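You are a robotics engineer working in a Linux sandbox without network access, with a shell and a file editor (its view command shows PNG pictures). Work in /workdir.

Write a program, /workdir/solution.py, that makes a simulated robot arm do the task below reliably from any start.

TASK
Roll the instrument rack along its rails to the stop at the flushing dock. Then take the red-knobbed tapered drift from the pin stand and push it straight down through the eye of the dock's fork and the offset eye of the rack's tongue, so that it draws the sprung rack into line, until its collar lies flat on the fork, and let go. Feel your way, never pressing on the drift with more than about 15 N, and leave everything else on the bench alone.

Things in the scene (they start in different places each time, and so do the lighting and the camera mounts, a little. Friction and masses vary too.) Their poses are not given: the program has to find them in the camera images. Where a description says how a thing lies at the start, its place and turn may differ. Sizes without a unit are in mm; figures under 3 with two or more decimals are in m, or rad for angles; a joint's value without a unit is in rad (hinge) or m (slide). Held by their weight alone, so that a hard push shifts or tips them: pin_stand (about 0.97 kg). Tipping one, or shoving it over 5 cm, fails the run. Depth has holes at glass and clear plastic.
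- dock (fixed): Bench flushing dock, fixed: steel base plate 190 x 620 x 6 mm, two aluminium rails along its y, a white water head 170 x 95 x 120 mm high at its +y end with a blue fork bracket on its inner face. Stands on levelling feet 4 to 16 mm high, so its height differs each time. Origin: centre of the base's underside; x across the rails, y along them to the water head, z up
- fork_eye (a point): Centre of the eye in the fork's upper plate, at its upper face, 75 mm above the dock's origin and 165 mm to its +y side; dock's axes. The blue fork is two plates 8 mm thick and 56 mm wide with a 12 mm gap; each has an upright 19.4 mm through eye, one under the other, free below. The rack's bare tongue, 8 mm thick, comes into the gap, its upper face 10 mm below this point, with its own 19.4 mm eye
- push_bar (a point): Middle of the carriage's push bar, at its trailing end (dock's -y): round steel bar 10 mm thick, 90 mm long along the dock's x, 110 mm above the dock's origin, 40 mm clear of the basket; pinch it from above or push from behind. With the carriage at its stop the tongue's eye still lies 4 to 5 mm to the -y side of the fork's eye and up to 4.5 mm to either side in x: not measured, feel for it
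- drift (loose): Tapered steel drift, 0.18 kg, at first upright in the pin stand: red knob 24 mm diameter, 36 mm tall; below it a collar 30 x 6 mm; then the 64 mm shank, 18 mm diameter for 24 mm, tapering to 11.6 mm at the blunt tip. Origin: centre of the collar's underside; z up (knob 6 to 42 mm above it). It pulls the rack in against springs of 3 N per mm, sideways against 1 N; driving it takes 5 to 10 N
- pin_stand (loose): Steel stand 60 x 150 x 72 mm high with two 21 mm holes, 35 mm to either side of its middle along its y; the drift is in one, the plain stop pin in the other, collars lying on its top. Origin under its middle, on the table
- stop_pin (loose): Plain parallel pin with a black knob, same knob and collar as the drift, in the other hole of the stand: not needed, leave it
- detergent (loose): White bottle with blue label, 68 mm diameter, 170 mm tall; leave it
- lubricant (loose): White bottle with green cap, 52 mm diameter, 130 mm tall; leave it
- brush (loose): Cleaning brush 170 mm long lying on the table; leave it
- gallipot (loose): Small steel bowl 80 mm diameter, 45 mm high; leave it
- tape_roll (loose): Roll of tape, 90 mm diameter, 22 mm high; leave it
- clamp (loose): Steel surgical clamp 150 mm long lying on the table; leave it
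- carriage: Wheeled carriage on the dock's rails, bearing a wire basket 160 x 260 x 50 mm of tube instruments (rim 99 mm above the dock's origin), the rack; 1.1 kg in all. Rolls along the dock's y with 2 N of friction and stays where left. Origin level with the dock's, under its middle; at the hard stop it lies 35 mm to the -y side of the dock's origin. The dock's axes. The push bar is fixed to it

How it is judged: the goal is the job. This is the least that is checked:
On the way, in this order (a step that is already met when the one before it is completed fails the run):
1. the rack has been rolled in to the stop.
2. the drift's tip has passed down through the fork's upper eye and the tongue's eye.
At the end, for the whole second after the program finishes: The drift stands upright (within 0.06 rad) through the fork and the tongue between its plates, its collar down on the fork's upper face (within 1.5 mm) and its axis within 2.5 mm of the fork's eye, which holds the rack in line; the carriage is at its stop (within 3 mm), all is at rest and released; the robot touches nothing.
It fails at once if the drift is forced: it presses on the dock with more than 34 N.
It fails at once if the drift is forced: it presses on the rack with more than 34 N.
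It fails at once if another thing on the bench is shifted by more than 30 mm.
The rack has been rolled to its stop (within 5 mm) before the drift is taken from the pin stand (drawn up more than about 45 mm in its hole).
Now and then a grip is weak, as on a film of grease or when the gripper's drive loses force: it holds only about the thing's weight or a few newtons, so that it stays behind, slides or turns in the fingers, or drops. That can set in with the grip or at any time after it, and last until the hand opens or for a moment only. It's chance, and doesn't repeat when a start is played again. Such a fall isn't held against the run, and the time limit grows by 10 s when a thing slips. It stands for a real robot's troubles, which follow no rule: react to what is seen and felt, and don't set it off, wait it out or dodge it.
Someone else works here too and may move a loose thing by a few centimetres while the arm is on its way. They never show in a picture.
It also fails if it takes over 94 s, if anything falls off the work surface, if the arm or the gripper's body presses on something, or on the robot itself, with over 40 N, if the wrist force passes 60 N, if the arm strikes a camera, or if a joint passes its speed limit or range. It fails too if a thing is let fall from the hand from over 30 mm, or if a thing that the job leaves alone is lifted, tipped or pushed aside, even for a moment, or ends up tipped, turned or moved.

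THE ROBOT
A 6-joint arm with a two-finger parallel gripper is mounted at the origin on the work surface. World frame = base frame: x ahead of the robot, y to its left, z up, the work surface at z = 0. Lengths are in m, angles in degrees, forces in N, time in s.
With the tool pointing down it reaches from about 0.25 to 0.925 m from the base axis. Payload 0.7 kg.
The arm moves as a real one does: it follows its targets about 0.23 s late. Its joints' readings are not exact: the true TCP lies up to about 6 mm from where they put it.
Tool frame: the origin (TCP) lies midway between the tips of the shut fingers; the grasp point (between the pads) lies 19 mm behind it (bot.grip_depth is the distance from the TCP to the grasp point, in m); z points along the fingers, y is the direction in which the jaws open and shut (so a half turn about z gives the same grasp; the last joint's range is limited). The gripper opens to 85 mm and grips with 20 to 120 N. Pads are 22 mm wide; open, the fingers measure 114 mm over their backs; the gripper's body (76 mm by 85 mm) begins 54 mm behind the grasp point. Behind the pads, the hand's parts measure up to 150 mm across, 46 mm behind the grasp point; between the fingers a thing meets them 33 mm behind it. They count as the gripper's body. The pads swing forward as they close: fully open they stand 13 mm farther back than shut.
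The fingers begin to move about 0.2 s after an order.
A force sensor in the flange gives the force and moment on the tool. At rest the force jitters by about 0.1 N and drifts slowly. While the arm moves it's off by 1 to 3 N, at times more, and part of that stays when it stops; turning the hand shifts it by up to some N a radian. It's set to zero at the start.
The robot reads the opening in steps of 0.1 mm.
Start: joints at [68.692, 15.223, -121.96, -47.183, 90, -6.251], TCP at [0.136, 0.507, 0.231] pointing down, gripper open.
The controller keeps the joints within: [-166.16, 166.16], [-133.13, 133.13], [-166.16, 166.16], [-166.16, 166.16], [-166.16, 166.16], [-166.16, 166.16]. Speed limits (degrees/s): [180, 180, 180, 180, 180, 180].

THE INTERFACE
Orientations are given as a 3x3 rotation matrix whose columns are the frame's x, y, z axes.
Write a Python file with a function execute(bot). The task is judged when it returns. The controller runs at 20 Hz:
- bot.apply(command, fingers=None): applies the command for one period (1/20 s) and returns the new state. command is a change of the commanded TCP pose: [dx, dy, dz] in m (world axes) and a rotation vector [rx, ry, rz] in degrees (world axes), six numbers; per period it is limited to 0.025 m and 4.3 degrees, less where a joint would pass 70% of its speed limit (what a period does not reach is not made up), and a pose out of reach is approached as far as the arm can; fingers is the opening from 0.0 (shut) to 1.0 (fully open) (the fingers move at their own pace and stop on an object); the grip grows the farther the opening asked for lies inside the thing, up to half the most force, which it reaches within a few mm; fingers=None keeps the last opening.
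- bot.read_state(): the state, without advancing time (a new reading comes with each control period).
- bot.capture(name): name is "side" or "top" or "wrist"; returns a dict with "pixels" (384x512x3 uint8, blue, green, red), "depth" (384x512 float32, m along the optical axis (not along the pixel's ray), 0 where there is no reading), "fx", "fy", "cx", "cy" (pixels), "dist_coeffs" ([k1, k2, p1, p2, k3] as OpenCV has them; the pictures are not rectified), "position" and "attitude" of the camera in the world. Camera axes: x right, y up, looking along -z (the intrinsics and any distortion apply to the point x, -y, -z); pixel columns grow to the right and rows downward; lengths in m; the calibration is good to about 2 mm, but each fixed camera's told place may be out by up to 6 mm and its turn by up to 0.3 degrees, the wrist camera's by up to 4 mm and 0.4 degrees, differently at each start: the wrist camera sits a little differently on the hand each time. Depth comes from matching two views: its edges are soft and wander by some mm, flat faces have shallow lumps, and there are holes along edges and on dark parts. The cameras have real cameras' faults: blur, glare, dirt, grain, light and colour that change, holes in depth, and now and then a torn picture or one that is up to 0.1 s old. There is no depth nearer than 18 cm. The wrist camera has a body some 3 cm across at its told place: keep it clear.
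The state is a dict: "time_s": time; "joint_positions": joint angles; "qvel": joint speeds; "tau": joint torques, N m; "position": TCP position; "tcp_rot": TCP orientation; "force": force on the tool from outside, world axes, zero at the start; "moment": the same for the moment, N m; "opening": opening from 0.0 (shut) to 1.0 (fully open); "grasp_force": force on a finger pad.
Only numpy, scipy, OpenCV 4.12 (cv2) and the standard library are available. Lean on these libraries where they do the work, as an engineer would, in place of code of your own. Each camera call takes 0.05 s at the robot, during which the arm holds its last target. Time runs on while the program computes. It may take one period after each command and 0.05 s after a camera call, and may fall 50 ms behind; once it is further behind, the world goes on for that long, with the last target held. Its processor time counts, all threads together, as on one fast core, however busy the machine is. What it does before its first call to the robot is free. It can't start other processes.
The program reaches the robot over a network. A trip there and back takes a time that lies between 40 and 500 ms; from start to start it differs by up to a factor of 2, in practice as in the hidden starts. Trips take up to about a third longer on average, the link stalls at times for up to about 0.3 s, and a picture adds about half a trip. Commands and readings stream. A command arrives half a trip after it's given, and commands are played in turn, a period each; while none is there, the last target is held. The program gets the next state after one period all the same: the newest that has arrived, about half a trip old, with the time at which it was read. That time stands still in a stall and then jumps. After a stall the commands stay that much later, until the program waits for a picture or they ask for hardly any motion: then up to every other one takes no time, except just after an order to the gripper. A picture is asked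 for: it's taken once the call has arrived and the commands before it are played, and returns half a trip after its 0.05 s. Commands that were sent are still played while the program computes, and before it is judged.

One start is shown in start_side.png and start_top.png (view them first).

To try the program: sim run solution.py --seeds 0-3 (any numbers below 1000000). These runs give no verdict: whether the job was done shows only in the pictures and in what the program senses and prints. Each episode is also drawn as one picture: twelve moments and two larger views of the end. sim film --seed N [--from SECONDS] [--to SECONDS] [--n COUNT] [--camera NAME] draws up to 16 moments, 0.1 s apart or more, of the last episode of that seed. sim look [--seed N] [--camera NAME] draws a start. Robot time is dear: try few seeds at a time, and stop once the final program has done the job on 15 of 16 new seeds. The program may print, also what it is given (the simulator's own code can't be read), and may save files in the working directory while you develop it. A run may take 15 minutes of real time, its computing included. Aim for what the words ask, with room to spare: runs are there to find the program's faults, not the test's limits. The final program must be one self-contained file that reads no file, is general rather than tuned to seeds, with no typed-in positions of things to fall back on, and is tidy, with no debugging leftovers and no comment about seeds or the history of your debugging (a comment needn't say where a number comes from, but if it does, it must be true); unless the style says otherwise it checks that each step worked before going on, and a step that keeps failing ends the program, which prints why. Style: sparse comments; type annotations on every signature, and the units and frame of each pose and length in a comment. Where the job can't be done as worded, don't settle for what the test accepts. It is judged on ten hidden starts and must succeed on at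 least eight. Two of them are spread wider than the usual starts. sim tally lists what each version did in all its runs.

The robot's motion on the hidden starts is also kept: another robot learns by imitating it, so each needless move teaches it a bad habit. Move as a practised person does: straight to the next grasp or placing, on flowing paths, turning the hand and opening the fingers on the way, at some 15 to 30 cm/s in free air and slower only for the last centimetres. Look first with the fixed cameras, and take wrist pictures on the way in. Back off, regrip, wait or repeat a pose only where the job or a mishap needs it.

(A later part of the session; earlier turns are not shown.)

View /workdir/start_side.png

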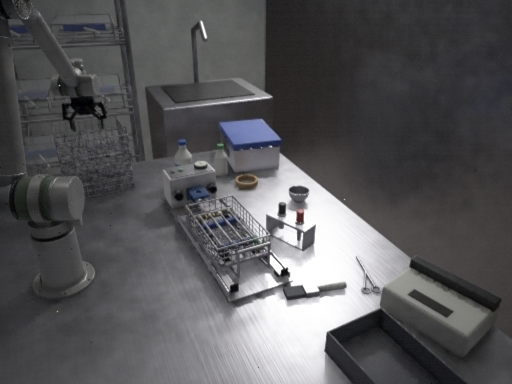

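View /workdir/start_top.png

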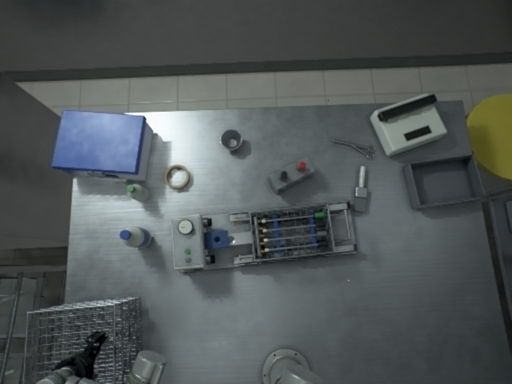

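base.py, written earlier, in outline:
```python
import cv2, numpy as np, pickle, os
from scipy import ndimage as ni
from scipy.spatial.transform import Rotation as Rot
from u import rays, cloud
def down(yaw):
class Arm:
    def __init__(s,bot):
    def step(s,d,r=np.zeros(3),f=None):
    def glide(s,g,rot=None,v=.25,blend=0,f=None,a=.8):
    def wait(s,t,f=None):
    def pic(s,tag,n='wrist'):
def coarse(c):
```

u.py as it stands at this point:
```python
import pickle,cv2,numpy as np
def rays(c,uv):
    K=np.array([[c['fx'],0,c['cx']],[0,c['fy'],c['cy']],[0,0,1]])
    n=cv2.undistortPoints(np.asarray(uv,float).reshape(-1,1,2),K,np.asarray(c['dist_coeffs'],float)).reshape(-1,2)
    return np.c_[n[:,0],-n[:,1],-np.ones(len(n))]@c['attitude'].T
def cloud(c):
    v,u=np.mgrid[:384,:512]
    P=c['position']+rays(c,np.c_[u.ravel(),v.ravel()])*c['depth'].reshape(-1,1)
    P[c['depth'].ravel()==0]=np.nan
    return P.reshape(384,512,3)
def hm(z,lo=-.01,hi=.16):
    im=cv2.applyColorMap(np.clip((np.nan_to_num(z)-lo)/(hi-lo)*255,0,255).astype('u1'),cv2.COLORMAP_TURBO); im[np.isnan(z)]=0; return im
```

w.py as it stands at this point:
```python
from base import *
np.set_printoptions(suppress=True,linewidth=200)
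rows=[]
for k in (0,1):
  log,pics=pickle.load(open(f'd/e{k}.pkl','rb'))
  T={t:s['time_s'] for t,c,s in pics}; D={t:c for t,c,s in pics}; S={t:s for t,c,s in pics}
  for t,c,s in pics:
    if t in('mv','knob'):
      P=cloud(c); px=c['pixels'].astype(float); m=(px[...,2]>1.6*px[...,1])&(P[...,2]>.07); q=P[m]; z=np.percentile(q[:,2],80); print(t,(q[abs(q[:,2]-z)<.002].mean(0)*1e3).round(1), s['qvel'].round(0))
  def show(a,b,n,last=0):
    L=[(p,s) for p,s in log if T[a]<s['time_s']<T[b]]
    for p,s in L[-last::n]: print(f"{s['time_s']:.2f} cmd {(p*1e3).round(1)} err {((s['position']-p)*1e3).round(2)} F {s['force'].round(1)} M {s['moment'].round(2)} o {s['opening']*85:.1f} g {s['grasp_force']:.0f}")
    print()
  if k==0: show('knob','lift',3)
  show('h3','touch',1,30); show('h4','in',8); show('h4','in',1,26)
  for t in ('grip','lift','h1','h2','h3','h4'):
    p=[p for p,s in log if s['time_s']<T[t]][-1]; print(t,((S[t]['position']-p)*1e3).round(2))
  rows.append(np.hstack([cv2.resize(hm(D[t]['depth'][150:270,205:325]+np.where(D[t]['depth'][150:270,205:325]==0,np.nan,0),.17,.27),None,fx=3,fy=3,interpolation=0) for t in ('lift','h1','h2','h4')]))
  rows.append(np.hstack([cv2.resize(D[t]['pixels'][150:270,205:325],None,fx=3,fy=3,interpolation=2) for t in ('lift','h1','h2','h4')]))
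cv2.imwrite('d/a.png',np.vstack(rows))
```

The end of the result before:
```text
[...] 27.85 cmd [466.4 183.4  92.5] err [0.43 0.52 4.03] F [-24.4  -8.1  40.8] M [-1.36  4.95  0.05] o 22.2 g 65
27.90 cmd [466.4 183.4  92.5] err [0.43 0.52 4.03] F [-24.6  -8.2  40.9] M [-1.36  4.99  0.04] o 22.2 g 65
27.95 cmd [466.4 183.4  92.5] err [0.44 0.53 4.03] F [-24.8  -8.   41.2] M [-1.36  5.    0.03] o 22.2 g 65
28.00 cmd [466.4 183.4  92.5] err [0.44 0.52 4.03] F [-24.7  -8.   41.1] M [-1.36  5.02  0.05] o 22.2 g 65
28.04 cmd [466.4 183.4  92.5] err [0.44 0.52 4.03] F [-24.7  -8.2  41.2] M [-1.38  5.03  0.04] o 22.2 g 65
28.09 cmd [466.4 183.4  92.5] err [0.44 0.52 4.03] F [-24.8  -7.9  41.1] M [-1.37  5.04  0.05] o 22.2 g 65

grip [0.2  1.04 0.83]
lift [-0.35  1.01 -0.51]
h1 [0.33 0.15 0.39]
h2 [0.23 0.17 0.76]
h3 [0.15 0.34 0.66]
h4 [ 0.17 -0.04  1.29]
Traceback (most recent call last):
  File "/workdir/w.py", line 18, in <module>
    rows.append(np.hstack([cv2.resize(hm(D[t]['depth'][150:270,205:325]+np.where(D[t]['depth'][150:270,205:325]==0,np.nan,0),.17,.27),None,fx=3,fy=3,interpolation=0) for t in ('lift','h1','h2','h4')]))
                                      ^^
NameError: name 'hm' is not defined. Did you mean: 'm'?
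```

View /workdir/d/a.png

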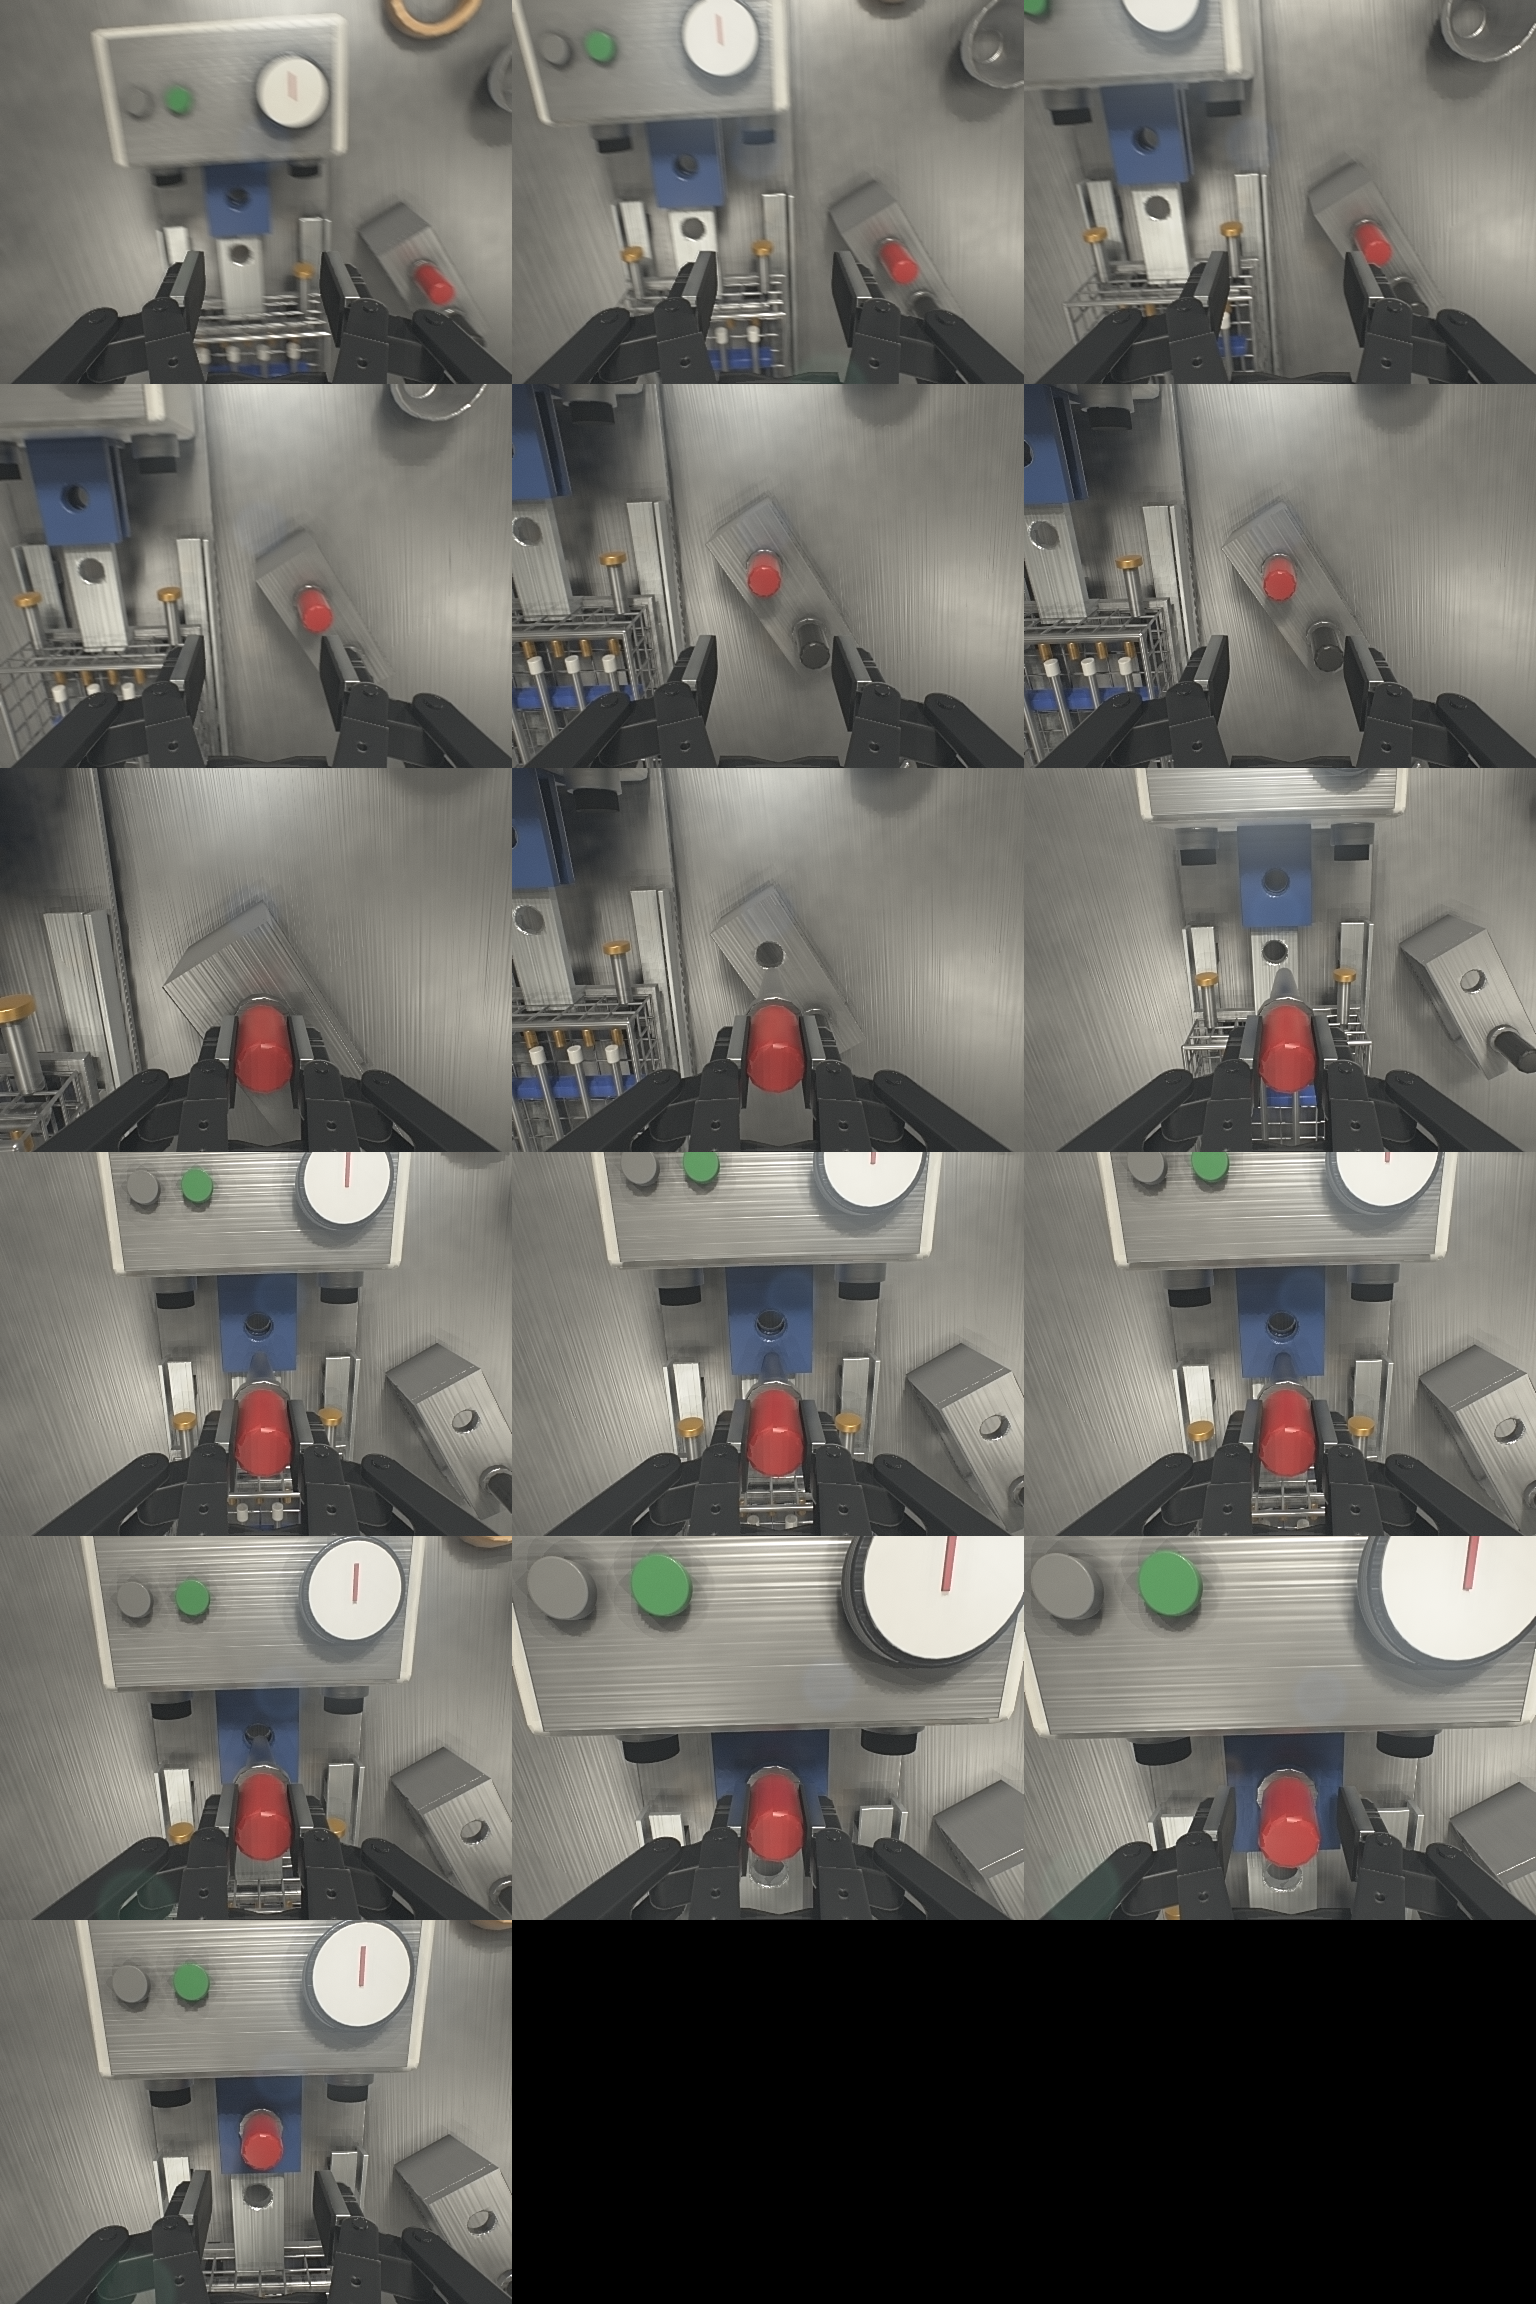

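```bash
cd /workdir; cat > w.py <<'E'
from base import *
from u import hm
np.set_printoptions(suppress=True,linewidth=200)
rows=[]
for k in (0,1):
  log,pics=pickle.load(open(f'd/e{k}.pkl','rb'))
  T={t:s['time_s'] for t,c,s in pics}; D={t:c for t,c,s in pics}; S={t:s for t,c,s in pics}
  for t in ('lift','h1','h2','h4'):
    s=S[t]; q=((cloud(D[t]).reshape(-1,3)-s['position'])@s['tcp_rot'])*1e3
    q=q[(abs(q[:,0])<16)&(abs(q[:,1])<16)&(q[:,2]<84)&(q[:,2]>20)]
    print(k,t,len(q))
    for z in range(36,84,6):
      p=q[(q[:,2]>=z)&(q[:,2]<z+6)]
      if len(p)>3: print('  ',z,len(p),'r',round(min(9,5.8+(76.8-z-3)*.08),1),'x',np.percentile(p[:,0],[10,50,90]).round(1),'y',np.percentile(p[:,1],[0,50,100]).round(1))
  L=[(p,s) for p,s in log if T['h3']<s['time_s']<T['touch']]; print('touch z',L[-1][1]['position'][2],L[-1][1]['force'])
  L=[(p,s) for p,s in log if T['h4']<s['time_s']<T['in']]; print('seat z',L[-1][1]['position'][2],L[-1][1]['force'],L[-1][0][2])
  rows.append(np.hstack([cv2.resize(hm(D[t]['depth'][150:270,205:325]+np.where(D[t]['depth'][150:270,205:325]==0,np.nan,0),.17,.27),None,fx=3,fy=3,interpolation=0) for t in ('lift','h1','h2','h4')]))
  rows.append(np.hstack([cv2.resize(D[t]['pixels'][150:270,205:325],None,fx=3,fy=3,interpolation=2) for t in ('lift','h1','h2','h4')]))
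cv2.imwrite('d/a.png',np.vstack(rows))
E
python3 w.py
```

View /workdir/d/a.png

```text
0 lift 521
   36 83 r 8.8 x [1.1 5.7 6.8] y [-14.4   0.5  16. ]
   42 66 r 8.3 x [2.1 5.2 6. ] y [-14.2   0.8   8.8]
   48 58 r 7.9 x [2.3 4.8 5.5] y [-11.    0.9   7.9]
   54 55 r 7.4 x [1.8 4.6 5.3] y [-6.2  0.6  9.3]
   60 41 r 6.9 x [-0.1  4.1  5. ] y [-5.6  1.3  8.5]
   66 29 r 6.4 x [-0.1  3.8  4.4] y [-5.1  0.7  6.6]
   72 18 r 5.9 x [-4.2  1.2  2.9] y [-7.4 -0.2  8.9]
   78 9 r 5.5 x [-7.2 -0.7  1.4] y [-5.3  2.9  9.8]
0 h1 501
   36 68 r 8.8 x [3.  5.6 6.3] y [-6.7  0.5  9.4]
   42 63 r 8.3 x [2.2 4.8 5.6] y [-6.8  0.8 13.8]
   48 56 r 7.9 x [1.2 4.3 5. ] y [-7.   1.5  8.7]
   54 62 r 7.4 x [-2.3  3.8  4.8] y [-10.4   0.9  14. ]
   60 48 r 6.9 x [-1.3  3.9  4.6] y [-11.9   1.    9.5]
   66 30 r 6.4 x [-0.6  3.5  4. ] y [-4.8  1.7  8.2]
   72 11 r 5.9 x [-1.6  0.5  3.2] y [-4.3  1.1  6.4]
   78 12 r 5.5 x [-6.5 -0.4  0.8] y [-3.6  3.6  8. ]
0 h2 522
   36 68 r 8.8 x [2.4 5.6 6.5] y [-6.8  1.2 15.2]
   42 64 r 8.3 x [0.9 5.  5.6] y [-13.4   0.7   9. ]
   48 57 r 7.9 x [0.3 4.3 5.2] y [-13.9   0.8  10. ]
   54 56 r 7.4 x [1.1 4.1 5. ] y [-13.6   0.8   8.4]
   60 44 r 6.9 x [0.1 3.8 4.6] y [-6.8  1.2  7.8]
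   66 37 r 6.4 x [-6.3  3.2  4. ] y [-6.3  1.6 10.8]
   72 27 r 5.9 x [-10.   -0.9   2.9] y [-7.1 -1.   9.1]
   78 16 r 5.5 x [-12.4  -1.8   0.9] y [-3.8  4.8 11.5]
0 h4 1078
   36 80 r 8.8 x [0.8 5.3 6.4] y [-13.3   1.3  14.6]
   42 74 r 8.3 x [-1.7  4.5  5.6] y [-12.9   0.2  15.9]
   48 59 r 7.9 x [-2.2  4.   4.9] y [-14.    0.2  11.8]
   54 63 r 7.4 x [-1.8  3.8  4.8] y [-5.9  2.1 15.5]
   60 48 r 6.9 x [-0.6  3.6  4.6] y [-5.4  1.  14.2]
   66 43 r 6.4 x [-10.2   2.5   4. ] y [-7.6  2.3 12.3]
   72 30 r 5.9 x [-12.9  -4.8   0.8] y [-7.8 -2.6 11.5]
   78 520 r 5.5 x [-12.7   2.3  14.2] y [-15.9  -6.1  16. ]
touch z 0.16071376034511262 [-4.77782204  0.36838192  8.54882955]
seat z 0.09648912377036137 [-24.84303474  -7.92762589  41.10798551] 0.09245770028695957
1 lift 518
   36 76 r 8.8 x [3.6 6.2 7. ] y [-7.9  0.   8. ]
   42 70 r 8.3 x [3.4 5.7 6.8] y [-7.6  0.6  9. ]
   48 59 r 7.9 x [1.1 5.4 6.3] y [-7.1  0.7  9.8]
   54 58 r 7.4 x [0.6 5.  5.9] y [-7.4  0.4  9.5]
   60 45 r 6.9 x [1.3 4.7 5.4] y [-5.6  0.2  9.1]
   66 28 r 6.4 x [0.6 4.1 4.7] y [-4.4  0.5  8.1]
   72 20 r 5.9 x [-10.    2.3   4. ] y [-8.6  1.9 11.3]
   78 16 r 5.5 x [-10.1  -0.3   1.8] y [-7.4  0.6 10.8]
1 h1 487
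   36 77 r 8.8 x [3.4 5.9 6.7] y [-13.2   0.7   8.9]
   42 69 r 8.3 x [2.8 5.8 6.5] y [-7.4  0.8 15. ]
   48 59 r 7.9 x [1.5 5.4 6.2] y [-5.8  0.8  9.8]
   54 53 r 7.4 x [0.8 5.  5.8] y [-14.8   0.9   9.8]
   60 38 r 6.9 x [-0.9  4.3  5. ] y [-7.3  0.   8.6]
   66 28 r 6.4 x [1.5 3.9 4.5] y [-4.8  0.7  9.7]
   72 18 r 5.9 x [-8.7  1.1  3.2] y [-7.6  0.1  9.2]
   78 7 r 5.5 x [-9.7 -2.8  0.4] y [-7.1  2.6  8.2]
1 h2 523
   36 78 r 8.8 x [3.6 6.2 6.9] y [-6.9  0.3 15.3]
   42 72 r 8.3 x [2.5 6.  6.6] y [-8.2  0.6  9.6]
   48 68 r 7.9 x [2.1 5.4 6.4] y [-7.8  0.1 11.5]
   54 50 r 7.4 x [1.3 5.1 5.8] y [-7.4  0.2 12.6]
   60 39 r 6.9 x [-0.4  4.5  5.1] y [-6.8  0.2  7.2]
   66 35 r 6.4 x [-1.8  3.8  4.7] y [-6.4  0.2 14.9]
   72 24 r 5.9 x [-9.6  1.7  3.3] y [-8.6 -0.1 14.5]
   78 8 r 5.5 x [-7.5 -1.9  0. ] y [-5.9  3.8 10.9]
1 h4 1392
   36 82 r 8.8 x [2.7 5.9 6.7] y [-12.6   0.1   8.7]
   42 74 r 8.3 x [-0.9  5.4  6.4] y [-12.4   1.   11.9]
   48 64 r 7.9 x [-4.7  4.9  6.1] y [-16.    0.2  10.6]
   54 67 r 7.4 x [-5.7  4.6  5.6] y [-14.2   0.2  14.7]
   60 50 r 6.9 x [-7.   3.6  5.1] y [-11.3  -0.7  10.7]
   66 41 r 6.4 x [-6.3  3.3  4.3] y [-9.   0.3 12.3]
   72 30 r 5.9 x [-13.9  -2.    2.8] y [-9.2  0.7 13.4]
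   78 829 r 5.5 x [-12.1   2.9  14.4] y [-16.   -6.4  16. ]
touch z 0.1632061989373125 [-7.65639477 -0.29654855 12.98678182]
seat z 0.09915673072976214 [-9.73047969 -2.74877805 21.60831574] 0.09658709968376214
```

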